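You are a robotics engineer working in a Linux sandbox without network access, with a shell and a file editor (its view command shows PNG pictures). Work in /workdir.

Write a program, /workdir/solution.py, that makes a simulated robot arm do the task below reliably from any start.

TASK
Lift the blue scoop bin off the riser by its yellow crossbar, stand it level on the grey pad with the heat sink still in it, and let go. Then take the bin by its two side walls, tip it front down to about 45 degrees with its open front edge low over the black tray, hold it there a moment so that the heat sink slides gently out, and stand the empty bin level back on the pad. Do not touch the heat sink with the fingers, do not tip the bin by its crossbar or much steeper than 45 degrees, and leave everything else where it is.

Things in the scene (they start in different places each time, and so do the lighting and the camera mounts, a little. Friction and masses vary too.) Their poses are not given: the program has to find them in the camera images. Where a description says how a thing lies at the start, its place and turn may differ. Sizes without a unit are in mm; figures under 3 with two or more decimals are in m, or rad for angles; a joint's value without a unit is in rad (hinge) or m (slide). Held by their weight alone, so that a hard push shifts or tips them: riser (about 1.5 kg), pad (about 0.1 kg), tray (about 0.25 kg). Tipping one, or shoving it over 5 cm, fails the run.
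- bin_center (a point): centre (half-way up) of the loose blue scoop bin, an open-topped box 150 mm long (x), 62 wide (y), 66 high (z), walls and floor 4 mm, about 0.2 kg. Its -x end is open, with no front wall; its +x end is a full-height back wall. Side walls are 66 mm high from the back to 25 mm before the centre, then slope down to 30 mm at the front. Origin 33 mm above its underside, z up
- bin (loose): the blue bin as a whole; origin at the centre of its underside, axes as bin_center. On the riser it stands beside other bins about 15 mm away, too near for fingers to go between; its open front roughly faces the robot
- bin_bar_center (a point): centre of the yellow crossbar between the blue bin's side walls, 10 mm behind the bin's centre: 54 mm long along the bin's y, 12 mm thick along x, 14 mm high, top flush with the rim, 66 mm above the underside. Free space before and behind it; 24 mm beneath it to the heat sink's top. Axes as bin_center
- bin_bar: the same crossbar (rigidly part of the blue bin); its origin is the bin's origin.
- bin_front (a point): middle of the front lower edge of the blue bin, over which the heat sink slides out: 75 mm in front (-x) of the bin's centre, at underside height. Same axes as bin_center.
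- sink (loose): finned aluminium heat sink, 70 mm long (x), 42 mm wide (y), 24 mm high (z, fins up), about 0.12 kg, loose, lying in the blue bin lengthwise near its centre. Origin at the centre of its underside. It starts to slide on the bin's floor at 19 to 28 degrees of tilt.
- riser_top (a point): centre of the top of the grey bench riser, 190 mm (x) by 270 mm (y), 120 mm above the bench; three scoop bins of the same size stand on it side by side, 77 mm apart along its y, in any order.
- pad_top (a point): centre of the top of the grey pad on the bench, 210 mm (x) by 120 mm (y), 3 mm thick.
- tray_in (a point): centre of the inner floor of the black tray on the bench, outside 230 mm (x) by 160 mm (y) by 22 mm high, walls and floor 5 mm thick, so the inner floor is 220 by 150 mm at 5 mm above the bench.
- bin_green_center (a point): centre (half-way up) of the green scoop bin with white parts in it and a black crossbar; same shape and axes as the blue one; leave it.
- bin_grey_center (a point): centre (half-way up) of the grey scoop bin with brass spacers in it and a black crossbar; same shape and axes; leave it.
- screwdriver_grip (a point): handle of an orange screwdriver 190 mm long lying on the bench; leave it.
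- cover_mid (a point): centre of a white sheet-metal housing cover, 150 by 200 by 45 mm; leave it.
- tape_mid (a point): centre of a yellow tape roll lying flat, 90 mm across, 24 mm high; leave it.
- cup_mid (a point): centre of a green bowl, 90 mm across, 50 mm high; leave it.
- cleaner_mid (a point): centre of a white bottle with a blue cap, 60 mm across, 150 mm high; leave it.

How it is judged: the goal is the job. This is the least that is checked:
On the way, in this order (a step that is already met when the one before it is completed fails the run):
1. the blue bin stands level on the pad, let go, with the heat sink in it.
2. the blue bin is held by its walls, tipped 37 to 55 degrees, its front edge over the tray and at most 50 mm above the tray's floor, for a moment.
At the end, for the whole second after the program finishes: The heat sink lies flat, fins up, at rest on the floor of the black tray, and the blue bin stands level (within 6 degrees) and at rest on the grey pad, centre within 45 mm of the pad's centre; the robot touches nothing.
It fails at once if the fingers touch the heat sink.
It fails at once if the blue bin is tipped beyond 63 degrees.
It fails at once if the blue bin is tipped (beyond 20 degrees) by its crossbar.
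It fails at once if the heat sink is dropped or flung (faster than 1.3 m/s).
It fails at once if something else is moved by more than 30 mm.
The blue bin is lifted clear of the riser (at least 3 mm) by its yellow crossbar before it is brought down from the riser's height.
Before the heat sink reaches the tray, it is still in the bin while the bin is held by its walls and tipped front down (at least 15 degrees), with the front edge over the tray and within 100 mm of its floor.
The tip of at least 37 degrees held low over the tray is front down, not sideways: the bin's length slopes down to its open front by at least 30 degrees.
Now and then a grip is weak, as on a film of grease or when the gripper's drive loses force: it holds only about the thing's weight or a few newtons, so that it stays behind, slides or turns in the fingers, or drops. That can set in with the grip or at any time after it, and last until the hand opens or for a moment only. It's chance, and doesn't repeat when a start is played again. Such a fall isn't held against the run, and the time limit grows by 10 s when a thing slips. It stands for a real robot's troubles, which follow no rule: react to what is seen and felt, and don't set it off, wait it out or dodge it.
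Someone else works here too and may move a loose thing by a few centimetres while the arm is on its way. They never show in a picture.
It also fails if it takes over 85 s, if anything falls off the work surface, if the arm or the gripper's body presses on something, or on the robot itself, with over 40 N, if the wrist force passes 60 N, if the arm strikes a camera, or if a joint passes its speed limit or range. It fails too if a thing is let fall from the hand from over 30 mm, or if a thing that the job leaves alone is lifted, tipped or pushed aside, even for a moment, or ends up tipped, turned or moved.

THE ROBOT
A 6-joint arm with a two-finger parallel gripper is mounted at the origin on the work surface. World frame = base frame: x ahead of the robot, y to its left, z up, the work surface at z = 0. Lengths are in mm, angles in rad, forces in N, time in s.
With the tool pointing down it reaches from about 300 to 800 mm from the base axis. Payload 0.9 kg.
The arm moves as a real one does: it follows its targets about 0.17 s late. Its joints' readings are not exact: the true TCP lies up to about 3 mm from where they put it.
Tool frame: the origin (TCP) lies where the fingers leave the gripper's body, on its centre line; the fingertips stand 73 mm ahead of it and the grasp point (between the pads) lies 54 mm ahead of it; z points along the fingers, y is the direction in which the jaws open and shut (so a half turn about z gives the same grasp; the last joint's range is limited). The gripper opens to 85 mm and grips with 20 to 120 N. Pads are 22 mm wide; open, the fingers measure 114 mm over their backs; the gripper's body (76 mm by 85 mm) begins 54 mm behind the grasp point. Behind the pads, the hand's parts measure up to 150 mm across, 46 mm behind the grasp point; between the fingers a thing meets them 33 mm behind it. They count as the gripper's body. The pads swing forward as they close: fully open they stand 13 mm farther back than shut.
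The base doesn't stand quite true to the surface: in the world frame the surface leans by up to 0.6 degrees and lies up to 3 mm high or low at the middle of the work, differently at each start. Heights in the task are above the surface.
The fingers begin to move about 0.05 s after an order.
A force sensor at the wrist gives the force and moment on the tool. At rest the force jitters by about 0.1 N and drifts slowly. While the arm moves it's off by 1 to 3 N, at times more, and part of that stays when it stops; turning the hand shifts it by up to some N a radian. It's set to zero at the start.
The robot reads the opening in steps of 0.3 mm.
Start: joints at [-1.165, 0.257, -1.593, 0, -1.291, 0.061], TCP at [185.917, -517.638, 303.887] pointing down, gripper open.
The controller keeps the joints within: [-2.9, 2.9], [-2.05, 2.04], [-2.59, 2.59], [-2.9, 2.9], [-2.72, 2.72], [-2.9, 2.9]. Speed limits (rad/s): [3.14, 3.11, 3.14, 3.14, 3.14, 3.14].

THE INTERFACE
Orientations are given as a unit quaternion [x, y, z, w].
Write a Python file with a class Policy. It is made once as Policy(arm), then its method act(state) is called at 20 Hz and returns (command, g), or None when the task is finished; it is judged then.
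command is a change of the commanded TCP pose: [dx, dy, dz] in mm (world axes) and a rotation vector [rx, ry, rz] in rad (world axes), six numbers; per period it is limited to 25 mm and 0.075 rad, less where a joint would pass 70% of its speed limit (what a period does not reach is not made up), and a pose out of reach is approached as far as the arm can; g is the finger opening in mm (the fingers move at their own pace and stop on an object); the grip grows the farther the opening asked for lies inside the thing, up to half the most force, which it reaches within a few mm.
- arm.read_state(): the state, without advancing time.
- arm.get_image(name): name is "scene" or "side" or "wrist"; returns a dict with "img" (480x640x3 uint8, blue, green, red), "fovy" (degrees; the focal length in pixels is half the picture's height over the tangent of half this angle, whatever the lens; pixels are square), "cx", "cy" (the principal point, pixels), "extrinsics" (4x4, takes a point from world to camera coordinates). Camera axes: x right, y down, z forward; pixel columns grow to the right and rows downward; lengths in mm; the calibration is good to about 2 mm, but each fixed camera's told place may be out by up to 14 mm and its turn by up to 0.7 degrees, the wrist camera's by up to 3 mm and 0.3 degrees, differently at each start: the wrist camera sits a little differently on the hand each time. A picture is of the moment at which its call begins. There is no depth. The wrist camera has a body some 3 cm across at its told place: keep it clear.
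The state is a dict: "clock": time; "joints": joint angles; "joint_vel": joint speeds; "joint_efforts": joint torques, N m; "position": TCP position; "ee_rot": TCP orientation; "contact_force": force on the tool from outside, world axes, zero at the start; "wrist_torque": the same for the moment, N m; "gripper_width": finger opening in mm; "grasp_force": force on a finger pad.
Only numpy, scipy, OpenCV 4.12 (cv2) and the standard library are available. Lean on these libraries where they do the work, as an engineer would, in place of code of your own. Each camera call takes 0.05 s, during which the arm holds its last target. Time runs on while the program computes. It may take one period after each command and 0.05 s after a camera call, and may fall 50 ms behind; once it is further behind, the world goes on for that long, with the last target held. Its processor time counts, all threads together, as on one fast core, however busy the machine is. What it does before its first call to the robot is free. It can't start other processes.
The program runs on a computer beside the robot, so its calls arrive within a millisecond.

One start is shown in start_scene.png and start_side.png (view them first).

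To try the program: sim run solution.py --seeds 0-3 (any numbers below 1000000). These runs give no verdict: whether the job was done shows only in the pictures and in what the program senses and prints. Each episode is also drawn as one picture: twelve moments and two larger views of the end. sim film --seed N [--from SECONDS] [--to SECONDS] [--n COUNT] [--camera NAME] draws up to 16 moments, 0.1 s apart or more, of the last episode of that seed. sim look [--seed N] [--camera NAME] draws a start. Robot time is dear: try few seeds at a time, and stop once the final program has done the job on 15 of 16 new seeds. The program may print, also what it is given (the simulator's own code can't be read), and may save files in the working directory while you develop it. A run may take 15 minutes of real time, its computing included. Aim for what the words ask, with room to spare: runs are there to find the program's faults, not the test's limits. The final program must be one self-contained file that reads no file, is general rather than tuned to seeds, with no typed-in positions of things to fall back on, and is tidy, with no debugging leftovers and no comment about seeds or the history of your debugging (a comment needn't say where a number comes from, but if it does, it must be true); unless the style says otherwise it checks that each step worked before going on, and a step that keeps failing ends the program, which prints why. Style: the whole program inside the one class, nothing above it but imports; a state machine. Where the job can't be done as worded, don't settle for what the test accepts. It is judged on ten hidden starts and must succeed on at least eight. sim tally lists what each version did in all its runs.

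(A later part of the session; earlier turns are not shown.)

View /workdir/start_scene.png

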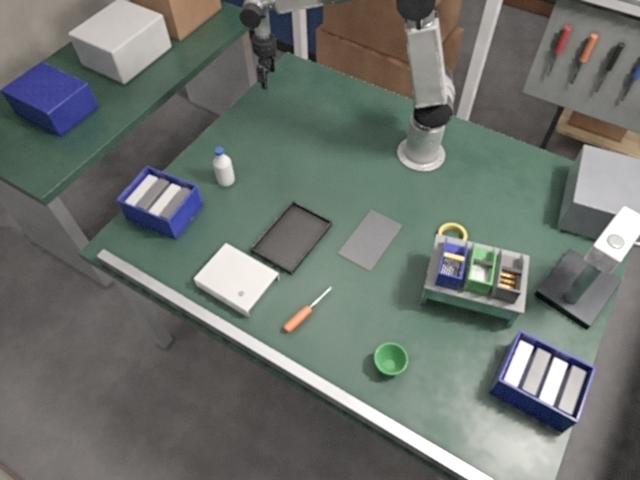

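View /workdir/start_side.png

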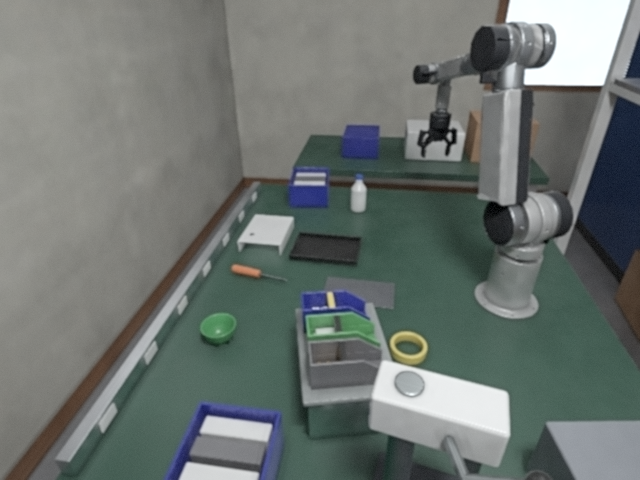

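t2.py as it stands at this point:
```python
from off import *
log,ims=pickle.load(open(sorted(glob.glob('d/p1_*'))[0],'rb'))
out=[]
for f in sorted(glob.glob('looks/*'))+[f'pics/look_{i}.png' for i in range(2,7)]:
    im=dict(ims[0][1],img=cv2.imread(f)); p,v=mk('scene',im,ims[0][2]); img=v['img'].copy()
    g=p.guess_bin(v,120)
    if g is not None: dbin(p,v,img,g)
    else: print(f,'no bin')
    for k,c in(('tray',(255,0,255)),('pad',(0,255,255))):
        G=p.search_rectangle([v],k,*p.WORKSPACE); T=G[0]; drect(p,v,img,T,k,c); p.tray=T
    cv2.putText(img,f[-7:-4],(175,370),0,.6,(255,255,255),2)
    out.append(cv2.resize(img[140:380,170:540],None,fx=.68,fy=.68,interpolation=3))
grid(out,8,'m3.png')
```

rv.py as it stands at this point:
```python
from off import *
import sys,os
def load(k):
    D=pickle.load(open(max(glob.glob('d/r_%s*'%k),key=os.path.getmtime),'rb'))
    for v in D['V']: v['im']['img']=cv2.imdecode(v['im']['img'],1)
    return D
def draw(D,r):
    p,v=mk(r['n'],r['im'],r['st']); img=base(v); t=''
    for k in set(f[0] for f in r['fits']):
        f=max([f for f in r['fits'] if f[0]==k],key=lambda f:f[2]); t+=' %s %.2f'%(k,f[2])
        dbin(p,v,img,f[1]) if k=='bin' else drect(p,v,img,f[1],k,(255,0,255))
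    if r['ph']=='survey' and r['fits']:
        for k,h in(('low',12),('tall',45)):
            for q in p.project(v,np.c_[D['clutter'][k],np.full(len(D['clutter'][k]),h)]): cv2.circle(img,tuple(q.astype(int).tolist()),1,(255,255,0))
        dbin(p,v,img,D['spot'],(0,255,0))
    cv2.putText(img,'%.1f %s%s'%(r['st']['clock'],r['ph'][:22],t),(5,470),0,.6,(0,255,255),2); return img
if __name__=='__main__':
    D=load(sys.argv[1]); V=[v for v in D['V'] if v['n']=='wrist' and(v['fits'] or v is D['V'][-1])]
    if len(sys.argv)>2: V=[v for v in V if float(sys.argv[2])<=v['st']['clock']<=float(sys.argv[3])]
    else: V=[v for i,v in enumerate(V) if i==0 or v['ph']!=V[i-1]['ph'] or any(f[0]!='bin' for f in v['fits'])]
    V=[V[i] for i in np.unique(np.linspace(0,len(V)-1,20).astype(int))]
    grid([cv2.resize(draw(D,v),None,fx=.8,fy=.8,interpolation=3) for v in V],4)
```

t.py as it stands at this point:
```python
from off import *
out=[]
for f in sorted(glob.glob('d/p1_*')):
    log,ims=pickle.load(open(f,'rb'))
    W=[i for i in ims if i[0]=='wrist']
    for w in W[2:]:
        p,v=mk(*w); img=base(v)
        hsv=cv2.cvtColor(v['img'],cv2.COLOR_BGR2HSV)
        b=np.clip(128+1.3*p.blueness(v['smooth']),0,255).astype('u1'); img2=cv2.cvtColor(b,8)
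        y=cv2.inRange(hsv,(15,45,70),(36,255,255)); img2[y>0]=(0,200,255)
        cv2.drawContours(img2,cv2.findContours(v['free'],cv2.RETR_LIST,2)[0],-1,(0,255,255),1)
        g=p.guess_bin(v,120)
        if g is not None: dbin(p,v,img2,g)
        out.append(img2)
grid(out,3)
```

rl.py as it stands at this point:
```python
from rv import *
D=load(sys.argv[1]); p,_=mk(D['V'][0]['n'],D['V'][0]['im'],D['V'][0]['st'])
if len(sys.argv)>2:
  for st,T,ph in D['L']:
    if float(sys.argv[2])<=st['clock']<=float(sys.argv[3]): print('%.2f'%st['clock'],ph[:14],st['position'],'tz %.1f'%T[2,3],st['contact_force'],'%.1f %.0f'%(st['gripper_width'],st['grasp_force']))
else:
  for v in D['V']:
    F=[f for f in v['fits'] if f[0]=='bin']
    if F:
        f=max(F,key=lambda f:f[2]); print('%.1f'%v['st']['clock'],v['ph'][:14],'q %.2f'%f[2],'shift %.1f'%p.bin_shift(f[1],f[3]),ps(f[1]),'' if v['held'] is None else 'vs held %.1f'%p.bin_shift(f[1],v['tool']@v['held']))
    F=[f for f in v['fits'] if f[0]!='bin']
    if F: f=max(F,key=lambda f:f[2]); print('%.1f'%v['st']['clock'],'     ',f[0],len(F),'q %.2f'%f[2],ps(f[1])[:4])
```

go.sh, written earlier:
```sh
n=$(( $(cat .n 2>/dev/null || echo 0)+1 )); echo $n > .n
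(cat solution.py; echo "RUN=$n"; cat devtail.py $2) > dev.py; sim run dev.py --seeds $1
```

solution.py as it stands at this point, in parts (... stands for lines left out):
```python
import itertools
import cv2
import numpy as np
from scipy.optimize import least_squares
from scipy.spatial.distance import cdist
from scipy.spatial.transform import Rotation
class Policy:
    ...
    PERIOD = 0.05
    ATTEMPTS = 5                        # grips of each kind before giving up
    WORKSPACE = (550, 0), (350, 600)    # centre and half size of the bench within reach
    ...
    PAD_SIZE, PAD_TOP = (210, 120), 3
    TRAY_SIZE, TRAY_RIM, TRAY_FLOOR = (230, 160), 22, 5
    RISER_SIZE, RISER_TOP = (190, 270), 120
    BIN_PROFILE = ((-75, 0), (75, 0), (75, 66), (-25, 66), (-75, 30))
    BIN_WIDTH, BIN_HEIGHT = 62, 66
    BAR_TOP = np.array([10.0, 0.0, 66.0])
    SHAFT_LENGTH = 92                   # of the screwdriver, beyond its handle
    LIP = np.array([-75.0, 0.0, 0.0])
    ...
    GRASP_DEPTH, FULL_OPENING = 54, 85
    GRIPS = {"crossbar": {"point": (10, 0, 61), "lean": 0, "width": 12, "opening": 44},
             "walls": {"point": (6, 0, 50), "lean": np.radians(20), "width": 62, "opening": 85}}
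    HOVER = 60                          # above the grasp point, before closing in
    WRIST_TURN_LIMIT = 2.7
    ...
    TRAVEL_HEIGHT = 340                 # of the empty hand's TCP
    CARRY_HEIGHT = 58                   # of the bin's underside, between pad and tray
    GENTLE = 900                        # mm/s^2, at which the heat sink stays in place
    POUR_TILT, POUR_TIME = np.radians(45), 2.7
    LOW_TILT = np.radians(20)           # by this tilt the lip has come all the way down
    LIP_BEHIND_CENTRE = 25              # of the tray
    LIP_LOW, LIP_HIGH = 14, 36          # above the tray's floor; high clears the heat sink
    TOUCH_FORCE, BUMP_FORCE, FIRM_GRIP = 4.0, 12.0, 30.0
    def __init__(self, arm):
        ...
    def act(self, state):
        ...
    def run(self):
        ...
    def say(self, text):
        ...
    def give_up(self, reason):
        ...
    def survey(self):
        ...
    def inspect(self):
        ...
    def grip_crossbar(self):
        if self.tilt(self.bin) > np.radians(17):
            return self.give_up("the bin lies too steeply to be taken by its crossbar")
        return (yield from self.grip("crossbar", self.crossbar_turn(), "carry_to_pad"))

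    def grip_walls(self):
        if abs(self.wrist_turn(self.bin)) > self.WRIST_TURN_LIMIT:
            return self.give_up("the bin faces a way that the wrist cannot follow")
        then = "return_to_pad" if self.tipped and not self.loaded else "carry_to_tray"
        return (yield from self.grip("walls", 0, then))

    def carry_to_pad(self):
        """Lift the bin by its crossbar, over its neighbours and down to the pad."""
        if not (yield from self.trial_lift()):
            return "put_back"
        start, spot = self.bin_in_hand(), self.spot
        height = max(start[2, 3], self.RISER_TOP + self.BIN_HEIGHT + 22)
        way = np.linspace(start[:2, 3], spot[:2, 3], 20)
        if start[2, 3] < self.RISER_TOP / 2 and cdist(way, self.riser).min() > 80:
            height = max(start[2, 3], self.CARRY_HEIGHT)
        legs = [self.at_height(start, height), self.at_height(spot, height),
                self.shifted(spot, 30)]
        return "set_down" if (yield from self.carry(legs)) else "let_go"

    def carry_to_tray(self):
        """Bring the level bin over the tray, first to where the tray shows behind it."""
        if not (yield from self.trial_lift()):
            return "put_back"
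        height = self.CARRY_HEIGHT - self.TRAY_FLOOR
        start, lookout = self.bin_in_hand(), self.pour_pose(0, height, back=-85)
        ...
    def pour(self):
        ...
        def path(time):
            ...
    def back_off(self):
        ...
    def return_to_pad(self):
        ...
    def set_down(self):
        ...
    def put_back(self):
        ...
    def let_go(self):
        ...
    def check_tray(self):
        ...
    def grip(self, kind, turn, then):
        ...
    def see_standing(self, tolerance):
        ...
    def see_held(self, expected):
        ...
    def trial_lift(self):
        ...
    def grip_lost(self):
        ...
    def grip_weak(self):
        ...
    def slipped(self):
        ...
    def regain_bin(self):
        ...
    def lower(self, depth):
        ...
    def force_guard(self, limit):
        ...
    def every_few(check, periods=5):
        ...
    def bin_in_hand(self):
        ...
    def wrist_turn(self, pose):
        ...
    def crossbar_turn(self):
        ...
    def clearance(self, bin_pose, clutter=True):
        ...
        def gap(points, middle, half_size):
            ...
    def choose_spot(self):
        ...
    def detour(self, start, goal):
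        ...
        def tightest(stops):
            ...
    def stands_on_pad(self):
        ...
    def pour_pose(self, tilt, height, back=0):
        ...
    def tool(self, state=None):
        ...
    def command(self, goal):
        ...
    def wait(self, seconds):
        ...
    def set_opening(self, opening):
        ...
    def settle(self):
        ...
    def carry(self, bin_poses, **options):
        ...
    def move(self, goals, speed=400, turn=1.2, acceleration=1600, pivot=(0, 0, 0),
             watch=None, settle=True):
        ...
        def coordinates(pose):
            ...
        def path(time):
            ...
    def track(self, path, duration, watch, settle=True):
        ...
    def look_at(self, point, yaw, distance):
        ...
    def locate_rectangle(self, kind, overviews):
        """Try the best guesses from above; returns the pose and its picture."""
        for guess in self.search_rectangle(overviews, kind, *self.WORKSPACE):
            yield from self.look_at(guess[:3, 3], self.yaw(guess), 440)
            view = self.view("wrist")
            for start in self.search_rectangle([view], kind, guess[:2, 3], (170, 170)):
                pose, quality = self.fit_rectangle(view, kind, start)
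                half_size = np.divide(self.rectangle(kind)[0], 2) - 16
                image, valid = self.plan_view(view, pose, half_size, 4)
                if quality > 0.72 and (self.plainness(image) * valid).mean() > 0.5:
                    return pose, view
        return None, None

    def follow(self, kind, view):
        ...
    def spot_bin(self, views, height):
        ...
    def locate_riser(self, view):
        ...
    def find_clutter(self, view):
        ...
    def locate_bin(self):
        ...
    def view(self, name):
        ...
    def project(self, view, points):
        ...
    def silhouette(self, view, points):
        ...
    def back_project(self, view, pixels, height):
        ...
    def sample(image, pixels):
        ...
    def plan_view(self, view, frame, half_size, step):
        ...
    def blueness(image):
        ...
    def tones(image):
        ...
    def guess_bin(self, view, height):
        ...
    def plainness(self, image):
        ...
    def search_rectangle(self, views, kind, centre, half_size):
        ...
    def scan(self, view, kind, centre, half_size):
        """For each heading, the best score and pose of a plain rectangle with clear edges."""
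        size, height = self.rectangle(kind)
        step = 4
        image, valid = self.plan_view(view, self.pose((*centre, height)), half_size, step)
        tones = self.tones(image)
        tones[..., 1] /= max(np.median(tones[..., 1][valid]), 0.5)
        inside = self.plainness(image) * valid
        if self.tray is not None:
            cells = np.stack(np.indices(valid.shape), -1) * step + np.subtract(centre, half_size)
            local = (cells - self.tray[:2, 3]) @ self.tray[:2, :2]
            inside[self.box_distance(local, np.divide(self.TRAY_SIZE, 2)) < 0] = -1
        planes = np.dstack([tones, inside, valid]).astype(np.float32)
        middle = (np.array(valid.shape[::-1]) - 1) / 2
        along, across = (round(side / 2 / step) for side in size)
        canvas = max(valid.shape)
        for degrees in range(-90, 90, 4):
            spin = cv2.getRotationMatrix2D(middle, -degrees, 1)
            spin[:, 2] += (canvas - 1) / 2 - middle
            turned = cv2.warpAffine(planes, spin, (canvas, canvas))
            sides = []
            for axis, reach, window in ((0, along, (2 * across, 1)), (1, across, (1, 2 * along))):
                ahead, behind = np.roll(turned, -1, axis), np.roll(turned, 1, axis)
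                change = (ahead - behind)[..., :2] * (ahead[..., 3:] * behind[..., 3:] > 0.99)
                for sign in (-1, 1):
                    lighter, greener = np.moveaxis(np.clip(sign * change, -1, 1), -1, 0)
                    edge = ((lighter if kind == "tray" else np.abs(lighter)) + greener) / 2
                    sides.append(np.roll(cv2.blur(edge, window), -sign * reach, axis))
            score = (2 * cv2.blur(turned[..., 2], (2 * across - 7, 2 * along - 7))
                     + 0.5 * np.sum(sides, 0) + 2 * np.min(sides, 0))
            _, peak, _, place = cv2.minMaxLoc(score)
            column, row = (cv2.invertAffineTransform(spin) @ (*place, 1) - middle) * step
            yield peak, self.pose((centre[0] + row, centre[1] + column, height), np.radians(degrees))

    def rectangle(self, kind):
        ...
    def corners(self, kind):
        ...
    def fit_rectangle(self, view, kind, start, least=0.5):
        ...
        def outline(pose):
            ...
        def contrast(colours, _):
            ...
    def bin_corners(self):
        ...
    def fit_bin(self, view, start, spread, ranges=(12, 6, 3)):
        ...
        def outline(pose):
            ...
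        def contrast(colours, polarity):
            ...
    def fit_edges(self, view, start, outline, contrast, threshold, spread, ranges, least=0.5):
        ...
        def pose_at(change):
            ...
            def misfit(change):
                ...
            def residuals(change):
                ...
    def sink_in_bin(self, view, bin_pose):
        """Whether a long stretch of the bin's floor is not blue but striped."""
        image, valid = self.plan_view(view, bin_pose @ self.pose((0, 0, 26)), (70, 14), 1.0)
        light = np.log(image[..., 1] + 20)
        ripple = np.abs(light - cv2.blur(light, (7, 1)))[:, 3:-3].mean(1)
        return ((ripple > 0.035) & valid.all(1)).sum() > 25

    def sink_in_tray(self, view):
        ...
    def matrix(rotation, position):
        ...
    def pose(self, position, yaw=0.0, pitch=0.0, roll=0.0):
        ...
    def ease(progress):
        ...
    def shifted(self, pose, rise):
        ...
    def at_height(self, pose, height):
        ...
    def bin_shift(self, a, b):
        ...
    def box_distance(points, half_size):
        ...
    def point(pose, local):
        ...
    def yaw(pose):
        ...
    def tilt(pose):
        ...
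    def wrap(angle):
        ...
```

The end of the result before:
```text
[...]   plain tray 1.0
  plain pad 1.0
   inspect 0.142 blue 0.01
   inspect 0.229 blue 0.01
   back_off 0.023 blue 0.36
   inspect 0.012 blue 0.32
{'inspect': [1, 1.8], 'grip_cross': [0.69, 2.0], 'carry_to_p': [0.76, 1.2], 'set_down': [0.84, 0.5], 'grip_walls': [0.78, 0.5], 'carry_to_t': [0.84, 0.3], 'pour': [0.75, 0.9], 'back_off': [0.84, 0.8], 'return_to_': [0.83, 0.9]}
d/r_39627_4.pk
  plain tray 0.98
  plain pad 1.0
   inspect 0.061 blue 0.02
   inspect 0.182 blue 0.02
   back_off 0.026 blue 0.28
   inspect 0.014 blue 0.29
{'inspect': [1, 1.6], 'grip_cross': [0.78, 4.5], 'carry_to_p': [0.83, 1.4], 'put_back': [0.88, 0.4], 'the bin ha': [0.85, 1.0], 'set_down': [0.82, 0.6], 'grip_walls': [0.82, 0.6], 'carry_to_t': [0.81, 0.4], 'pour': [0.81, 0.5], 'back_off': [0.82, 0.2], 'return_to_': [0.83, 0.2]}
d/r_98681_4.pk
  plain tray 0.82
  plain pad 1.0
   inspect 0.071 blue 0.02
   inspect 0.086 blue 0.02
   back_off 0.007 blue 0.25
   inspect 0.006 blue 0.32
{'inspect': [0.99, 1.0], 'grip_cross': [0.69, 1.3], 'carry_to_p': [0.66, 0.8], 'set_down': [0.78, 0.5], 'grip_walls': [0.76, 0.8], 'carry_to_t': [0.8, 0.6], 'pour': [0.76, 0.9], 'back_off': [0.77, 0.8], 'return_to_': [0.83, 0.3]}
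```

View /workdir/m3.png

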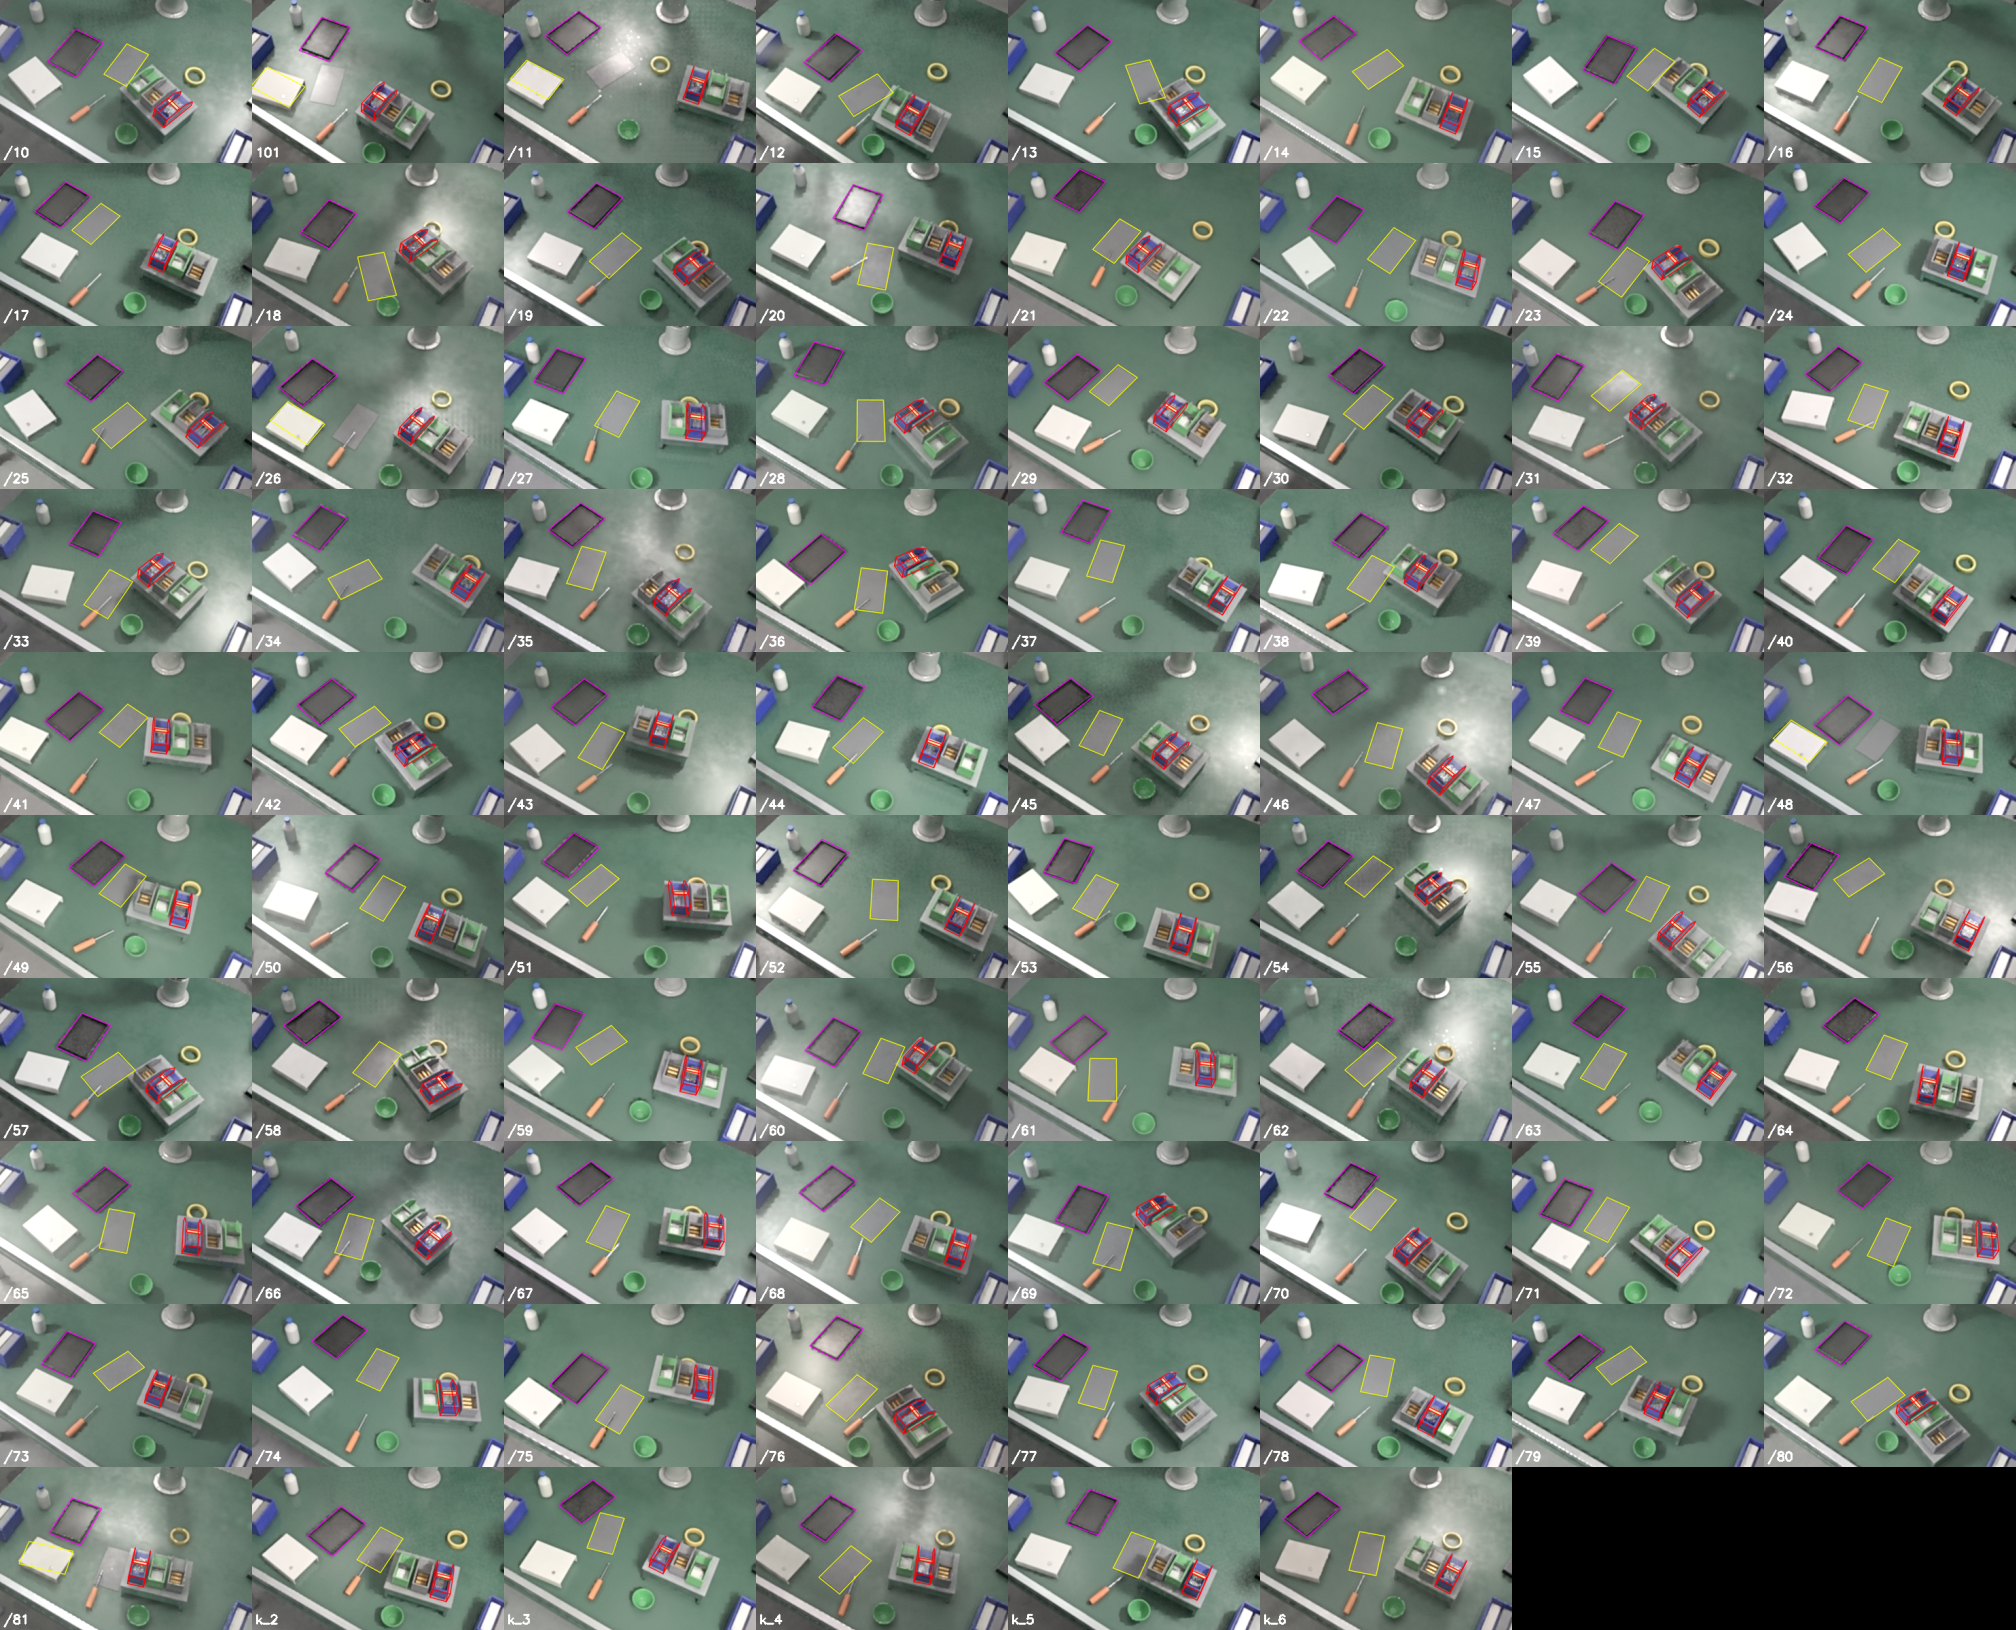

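```bash
cd /workdir; cat > e.py <<'E'
exec(open('ed1.py').read())
rep('''        inside = self.plainness(image) * valid
''','''        white = tones[..., 0] > np.median(tones[..., 0][valid]) + 2.4    # the cover, or glare
        inside = (self.plainness(image) - 0.5 * white) * valid
''')
rep("if quality > 0.72 and","if quality > 0.8 and")
rep('''        return ((ripple > 0.035) & valid.all(1)).sum() > 25
''','''        blue = (self.blueness(image) / (image.mean(-1) + 30)).mean(1)
        return ((ripple > 0.02) & (np.abs(blue) < 0.12) & valid.all(1)).sum() > 25
''')
open('solution.py','w').write(s)
E
python3 e.py; python3 t2.py
cat > inj.py <<'E'

_Q=Policy
class Policy(_Q):
    fired=None; t0=None; prev=''
    def act(s,st):
        c=super().act(st)
        if c is None: return c
        if s.ph!=s.prev: s.prev=s.ph; s.t0=st['clock']
        if s.fired is None and s.ph==INJ[0] and st['clock']-s.t0>INJ[1]: s.fired=s.opening; print('   INJECT',st['clock'],st['position'])
        if s.fired not in(None,-1):
            if s.opening==s.fired: return c[0],INJ[2]
            s.fired=-1
        return c
E
python3 - <<'E'
for n,v in dict(a=("carry_to_pad",1.9,11.9),b=("carry_to_tray",1.9,61.85),c=("pour",0.9,61.8)).items():
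    open('/workdir/inj_%s.py'%n,'w').write('INJ=%r\n'%(v,)+open('/workdir/inj.py').read())
E
bash go.sh 101 inj_c.py; bash go.sh 81 inj_b.py; bash go.sh 48 inj_a.py
```

View /workdir/m3.png

```text
seed 101: ran (47.26 s, 2.51 s of it while the program computed)
  peaks (forces smoothed over 0.04 s; joint_speed as a share of its limit): {'wrist_N': 15.44, 'joint_speed': 0.56}
  printed:
      0.0 s  survey
      6.0 s  inspect
       pad [ 627.1 -177.9    3.5   20.1   -0.    -0. ] spot [0. 0. 0. 0. 0. 0.] clear 98
      9.0 s  grip_crossbar   bin [640.6 107.  119.5  -3.7  -0.1  -0. ]
     12.3 s  carry_to_pad
     16.2 s  set_down
     18.2 s  let_go
     19.6 s  inspect
     22.2 s  grip_walls   bin [ 626.8 -180.3    4.2   20.2   -0.1   -0. ]
     25.6 s  carry_to_tray
     29.5 s  pour
       INJECT 30.4833 [ 515.4 -334.   153.2]
     34.1 s  back_off
     35.8 s  return_to_pad
     38.7 s  set_down
     40.6 s  let_go
     42.1 s  inspect
     43.6 s  check_tray   bin [ 626.7 -177.8    4.3   20.1   -0.1   -0. ]
     45.8 s  giving up: the heat sink is not seen lying flat in the tray
    rec r_29170_5
seed 101 drawn, picture: /workdir/pics/film_15_101.png
1 run
seed 81: ran (77.13 s, 2.48 s of it while the program computed)
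  peaks (forces smoothed over 0.04 s; joint_speed as a share of its limit): {'wrist_N': 10.43, 'joint_speed': 0.51}
  printed:
      0.0 s  survey
      5.7 s  inspect
       pad [616.1  -1.5   8.   11.4  -0.   -0. ] spot [ -6. -12.   0.   8.   0.   0.] clear -1
      8.0 s  grip_crossbar   bin [617.  130.2 124.6  13.8  -0.1  -0. ]
     11.6 s  carry_to_pad
     15.0 s  set_down
     17.0 s  let_go
     18.4 s  inspect
     21.0 s  grip_crossbar   bin [614.1 -14.2   9.3  19.   -0.1  -0. ]
     25.4 s  carry_to_pad
     28.7 s  set_down
     30.7 s  let_go
     32.0 s  inspect
     34.6 s  grip_crossbar   bin [614.1 -14.3   9.1  19.   -0.1  -0. ]
     39.0 s  carry_to_pad
     42.4 s  set_down
     44.4 s  let_go
     45.7 s  inspect
     48.3 s  grip_crossbar   bin [614.2 -14.1   9.1  19.   -0.1  -0. ]
     52.7 s  carry_to_pad
     56.1 s  set_down
     58.1 s  let_go
     59.4 s  inspect
     62.0 s  grip_crossbar   bin [614.1 -14.4   9.2  19.   -0.1  -0. ]
     66.4 s  carry_to_pad
     69.7 s  set_down
     71.7 s  let_go
     73.0 s  inspect
     75.6 s  grip_crossbar   bin [614.2 -13.9   9.2  19.   -0.1  -0. ]
     75.6 s  giving up: gripping the bin by its crossbar keeps failing
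    rec r_18022_6
seed 81 drawn, picture: /workdir/pics/film_16_81.png
1 run
seed 48: ran (66.0 s, 2.75 s of it while the program computed)
  peaks (forces smoothed over 0.04 s; joint_speed as a share of its limit): {'wrist_N': 20.01, 'joint_speed': 0.63}; upsets: ['pad was moved 16 mm at 12.6 s']
  printed:
      0.0 s  survey
      4.9 s  inspect
       pad [561.1 -23.7   2.7  -3.7  -0.   -0. ] spot [ 0. -0.  0. -0.  0. -0.] clear 42
      6.8 s  grip_crossbar   bin [496.3 286.5 117.2  22.   -0.    0. ]
     10.1 s  carry_to_pad
       INJECT 12.0417 [526.3 202.  326. ]
     13.9 s  set_down
     13.9 s  the bin has slipped in the fingers
     13.9 s  the pad has been moved
       pad [568.4 -17.5   2.7  -3.7  -0.    0. ] spot [ 0. -0.  0. -0.  0. -0.] clear 34
     16.5 s  let_go
     17.9 s  inspect
     20.6 s  grip_walls   bin [569.9 -12.7   1.5  -3.8  -0.   -0. ]
     24.1 s  carry_to_tray
     28.0 s  the bin has slipped in the fingers
     28.0 s  return_to_pad
     28.0 s  the bin has slipped in the fingers
     30.4 s  set_down
     32.6 s  let_go
     34.1 s  inspect
     35.6 s  grip_walls   bin [570.4 -16.7   1.5  -3.6  -0.   -0. ]
     39.1 s  carry_to_tray
     39.7 s  the bin has slipped in the fingers
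     39.7 s  put_back
     39.7 s  the bin has slipped in the fingers
     41.1 s  grip_walls   bin [569.1 -16.8  -2.2  -3.6  -0.2  -0.2]
     43.9 s  carry_to_tray
     47.8 s  pour
     52.4 s  back_off
     54.1 s  return_to_pad
     57.2 s  set_down
     59.5 s  let_go
     61.0 s  inspect
     62.6 s  check_tray   bin [570.  -14.7   1.4  -3.7  -0.    0. ]
     64.5 s  giving up: the heat sink is not seen lying flat in the tray
    rec r_24650_7
seed 48 drawn, picture: /workdir/pics/film_17_48.png
1 run
```

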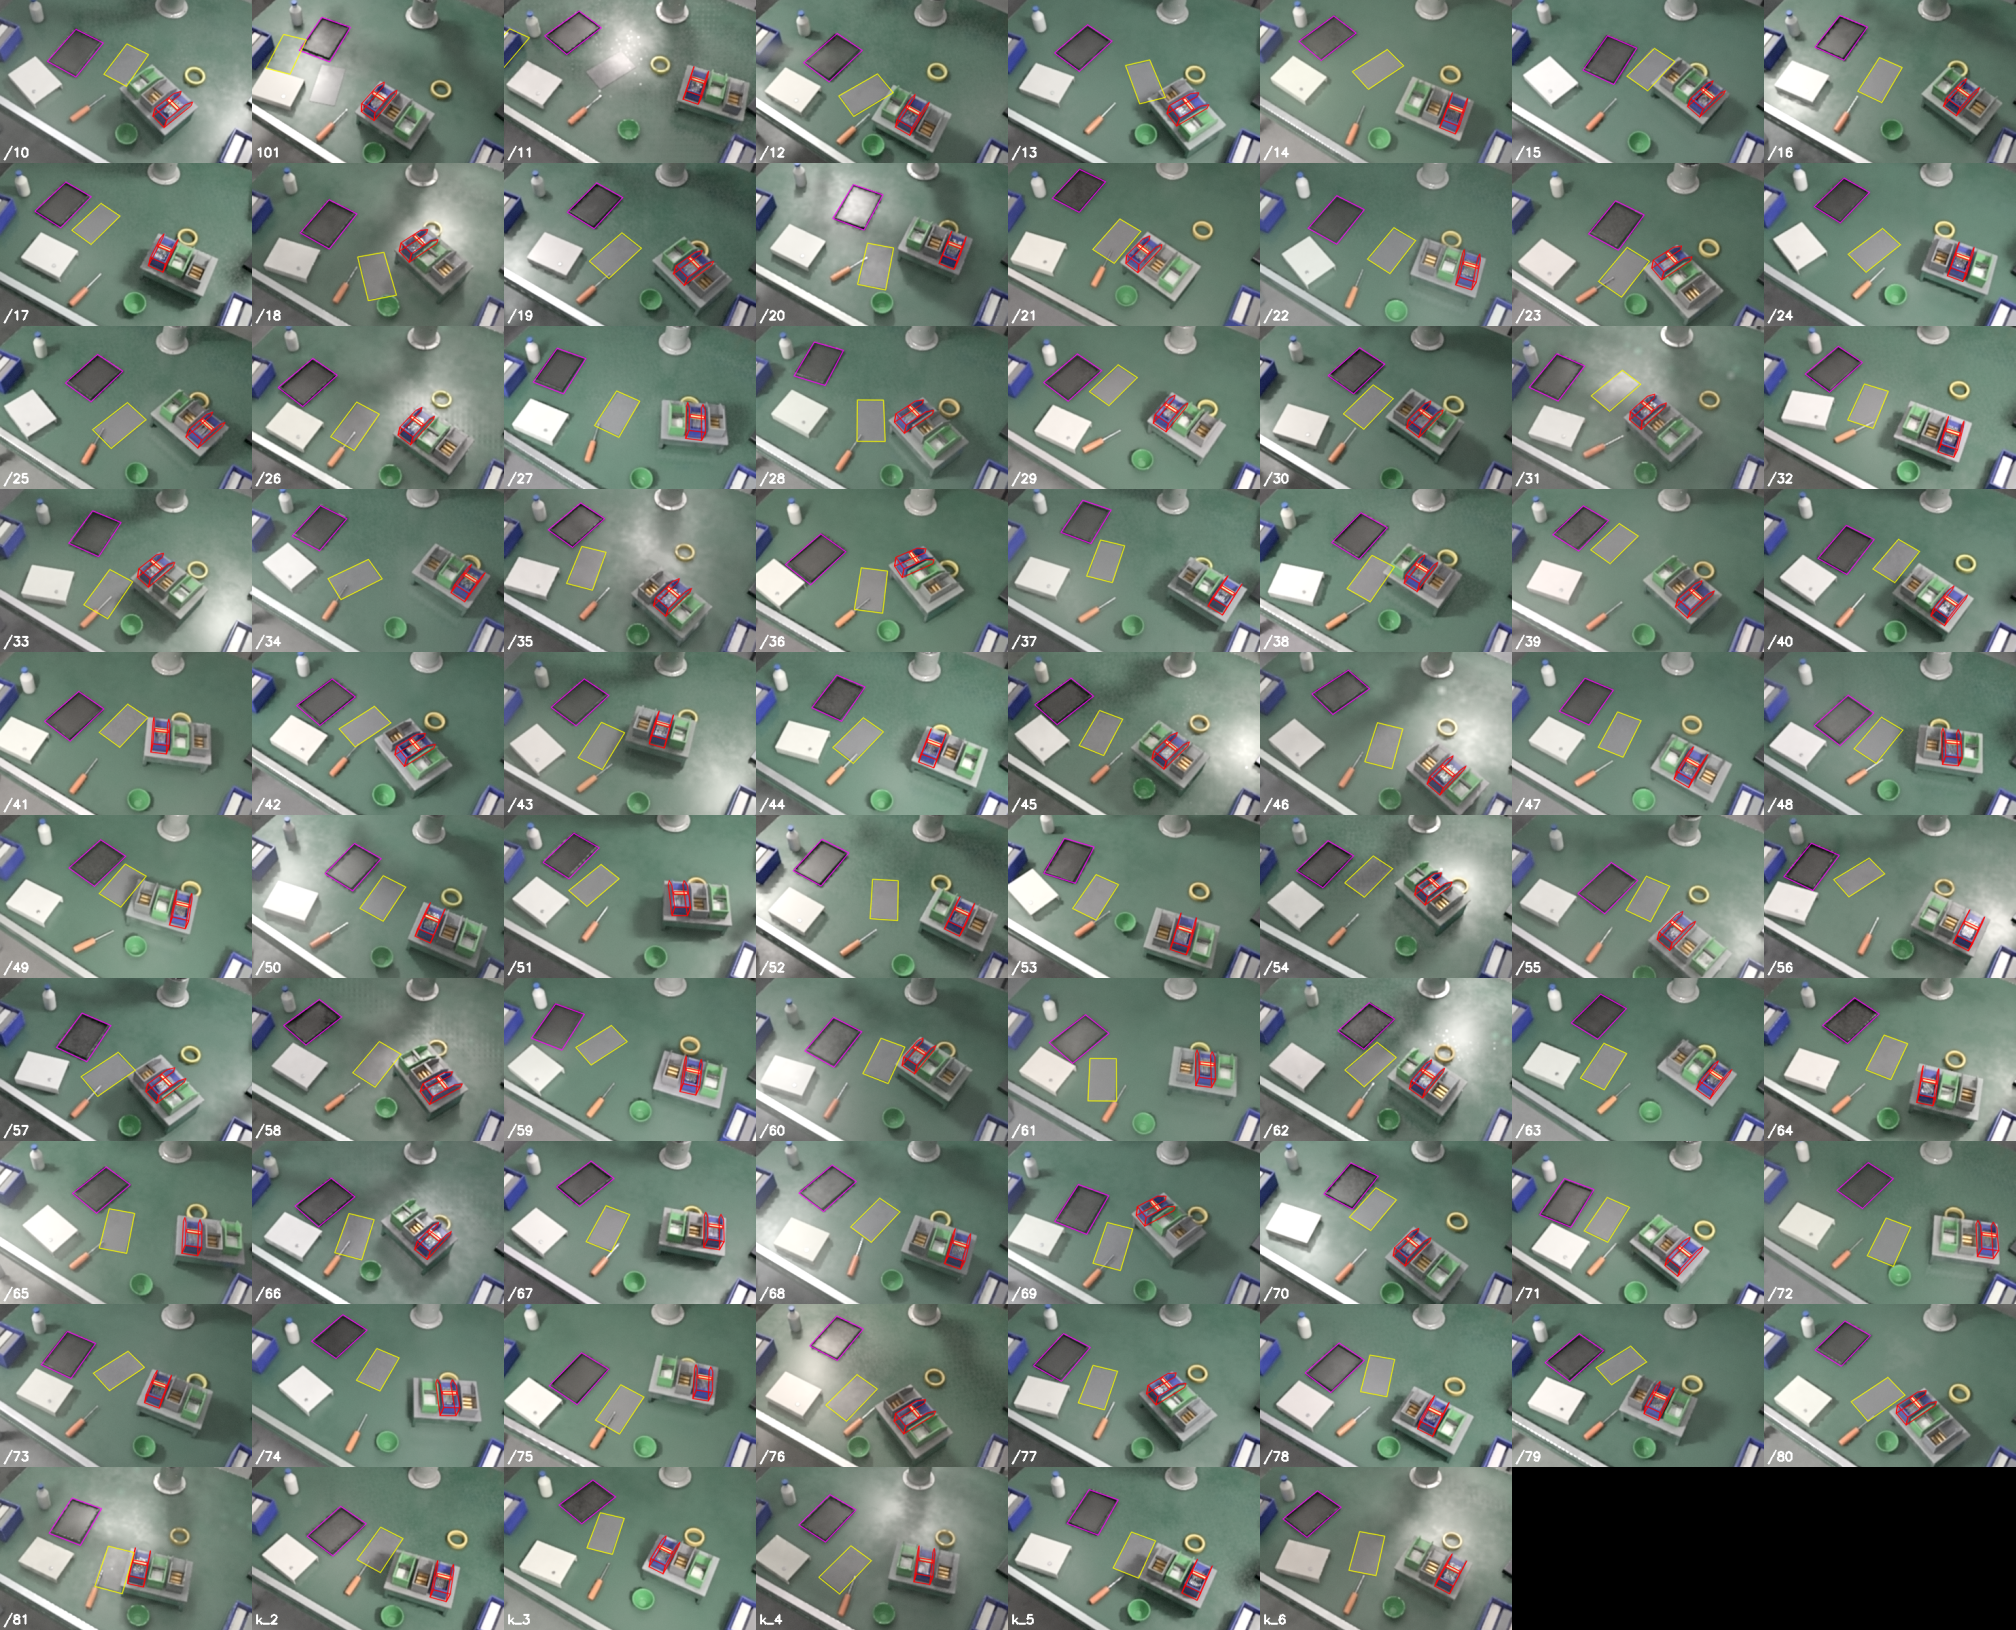

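```bash
cd /workdir; cat > t.py <<'E'
from rv import *
o=[]
D=load('29170'); o+=[draw(D,D['V'][-1])]
D=load('24650'); o+=[draw(D,D['V'][-1])]
o+=[draw(D,v) for v in D['V'] if 13.8<v['st']['clock']<14.2 and v['fits']][-2:-1]
D=load('18022'); V=[v for v in D['V'] if v['n']=='wrist' and v['fits']]
o+=[draw(D,v) for v in V if v['st']['clock']<22 and v['ph'] in('survey','inspect','set_down')][1:]
grid(o,3); print(D['riser'][:4],ps(D['spot']),ps(D['pad']))
E
python3 t.py; python3 rl.py 24650 | awk '$1>10 && $1<48' | grep -v grip_; python3 rl.py 24650 24 28 | awk 'NR%5==0'; python3 rl.py 29170 30.3 31.3 | awk 'NR%3==0'
```

View /workdir/m.png

```text
[[544.45  50.21]
 [728.26  98.3 ]
 [659.92 359.51]
 [476.11 311.42]] [612.56 -14.48   7.96  19.39  -0.    -0.  ] [616.07  -1.53   7.96  11.39  -0.    -0.  ]
10.8 carry_to_pad q 0.57 shift 0.7 [495.78 284.9  124.08  19.8   -2.76  -1.43] vs held 5.4
14.0 set_down q 0.97 shift 8.0 [564.42 -23.95  35.22  -3.84  -0.02  -0.49] vs held 2.6
14.0 the bin has sl q 0.97 shift 13.6 [564.35 -23.89  34.92  -3.81   0.14  -0.51] vs held 2.8
14.2       pad 1 q 1.00 [568.38 -17.51  -0.64  -3.66]
20.6 inspect q 1.00 shift 2.5 [570.3  -12.83   1.72  -3.88  -0.64  -0.12] 
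20.6       pad 1 q 0.99 [570.79 -12.     1.5   -3.8 ]
24.9 carry_to_tray q 0.80 shift 3.3 [568.78 -10.9    6.32  -3.83  -0.64  -0.25] vs held 3.5
26.8       tray 1 q 0.89 [ 547.87 -224.29   17.81   -8.71]
28.0 carry_to_tray q 0.63 shift 8.2 [ 655.18 -241.06   51.59   -8.29   -3.7    -0.44] vs held 8.2
28.1 return_to_pad q 0.64 shift 8.2 [ 655.38 -240.61   51.65   -8.39   -3.71   -0.42] vs held 8.2
28.1 the bin has sl q 0.75 shift 9.0 [ 655.11 -239.63   54.77   -8.97   -0.6    -0.34] vs held 3.3
30.4 set_down q 0.72 shift 0.4 [568.8  -16.62  32.68  -3.64   0.09   0.24] vs held 0.4
30.5       pad 9 q 0.89 [593.32 -13.96  -1.34  -3.62]
35.7 inspect q 1.00 shift 2.5 [570.71 -16.79   1.8   -3.64  -0.56  -0.11] 
35.7       pad 1 q 1.00 [570.92 -12.02   1.52  -3.77]
39.8 carry_to_tray q 0.68 shift 9.1 [567.89 -16.6    1.45  -2.74  -2.64  -1.39] vs held 9.1
39.8 put_back q 0.69 shift 9.0 [568.15 -16.65   1.94  -2.75  -2.65  -1.49] vs held 9.1
39.9 the bin has sl q 0.72 shift 4.6 [567.53 -15.17   2.88  -3.79   0.07  -0.12] vs held 5.8
44.6 carry_to_tray q 0.84 shift 1.3 [568.01 -13.92   6.82  -3.71  -0.33  -0.34] vs held 2.2
46.5       tray 9 q 0.83 [ 549.52 -224.67   17.89   -8.64]
47.8 carry_to_tray q 0.72 shift 0.9 [ 653.19 -240.14   56.41   -8.94   -0.27   -0.37] vs held 2.4
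24.26 carry_to_tray [593.11 -14.12  97.82] tz 103.8 [-0.37  0.8  -0.54] 61.9 6
24.51 carry_to_tray [591.53 -14.14 103.86] tz 110.1 [-0.4   0.33 -2.7 ] 61.1 69
24.76 carry_to_tray [592.04 -14.13 108.38] tz 110.1 [-0.29  0.31 -3.04] 61.1 69
25.06 carry_to_tray [592.57 -14.1  111.48] tz 122.0 [-0.26  0.45 -3.62] 61.1 69
25.31 carry_to_tray [593.12 -14.05 134.95] tz 150.7 [-0.64  0.27 -3.54] 61.1 69
25.56 carry_to_tray [593.64 -18.44 156.07] tz 156.5 [-0.55  0.85 -2.78] 61.1 69
25.81 carry_to_tray [594.53 -62.7  160.57] tz 156.5 [-0.13  0.75 -1.77] 61.1 69
26.06 carry_to_tray [ 595.24 -127.17  160.77] tz 156.5 [-0.33  0.74 -3.67] 61.1 69
26.31 carry_to_tray [ 595.51 -189.88  160.64] tz 156.5 [ 0.07 -0.31 -3.36] 61.1 69
26.56 carry_to_tray [ 595.16 -226.02  158.4 ] tz 156.5 [-0.35 -0.3  -3.26] 61.1 69
26.86 carry_to_tray [ 595.53 -229.59  157.97] tz 157.9 [-0.25  0.37 -3.05] 61.1 69
27.11 carry_to_tray [ 604.91 -232.49  158.67] tz 157.4 [-1.18  0.44 -3.23] 61.1 69
27.36 carry_to_tray [ 638.33 -241.15  157.69] tz 156.7 [-0.26  0.47 -2.56] 61.1 69
27.61 carry_to_tray [ 670.25 -246.83  155.31] tz 156.5 [ 0.33  0.34 -2.93] 61.1 69
27.86 carry_to_tray [ 677.22 -246.57  156.03] tz 156.5 [ 0.16  0.09 -3.03] 61.1 69
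30.48 pour [ 515.36 -334.03  153.16] tz 150.9 [-1.31 -1.19 -3.16] 61.1 66
30.63 pour [ 511.27 -334.72  150.13] tz 146.0 [-0.35 -0.78 -2.59] 61.9 14
30.83 pour [ 503.1  -335.86  145.14] tz 142.4 [-0.67 -1.1  -2.89] 61.9 14
30.98 pour [ 497.26 -336.43  141.98] tz 143.0 [-0.28 -1.15 -3.34] 61.9 14
31.18 pour [ 488.53 -337.91  143.16] tz 146.6 [-0.05 -0.81 -3.54] 61.9 14
```

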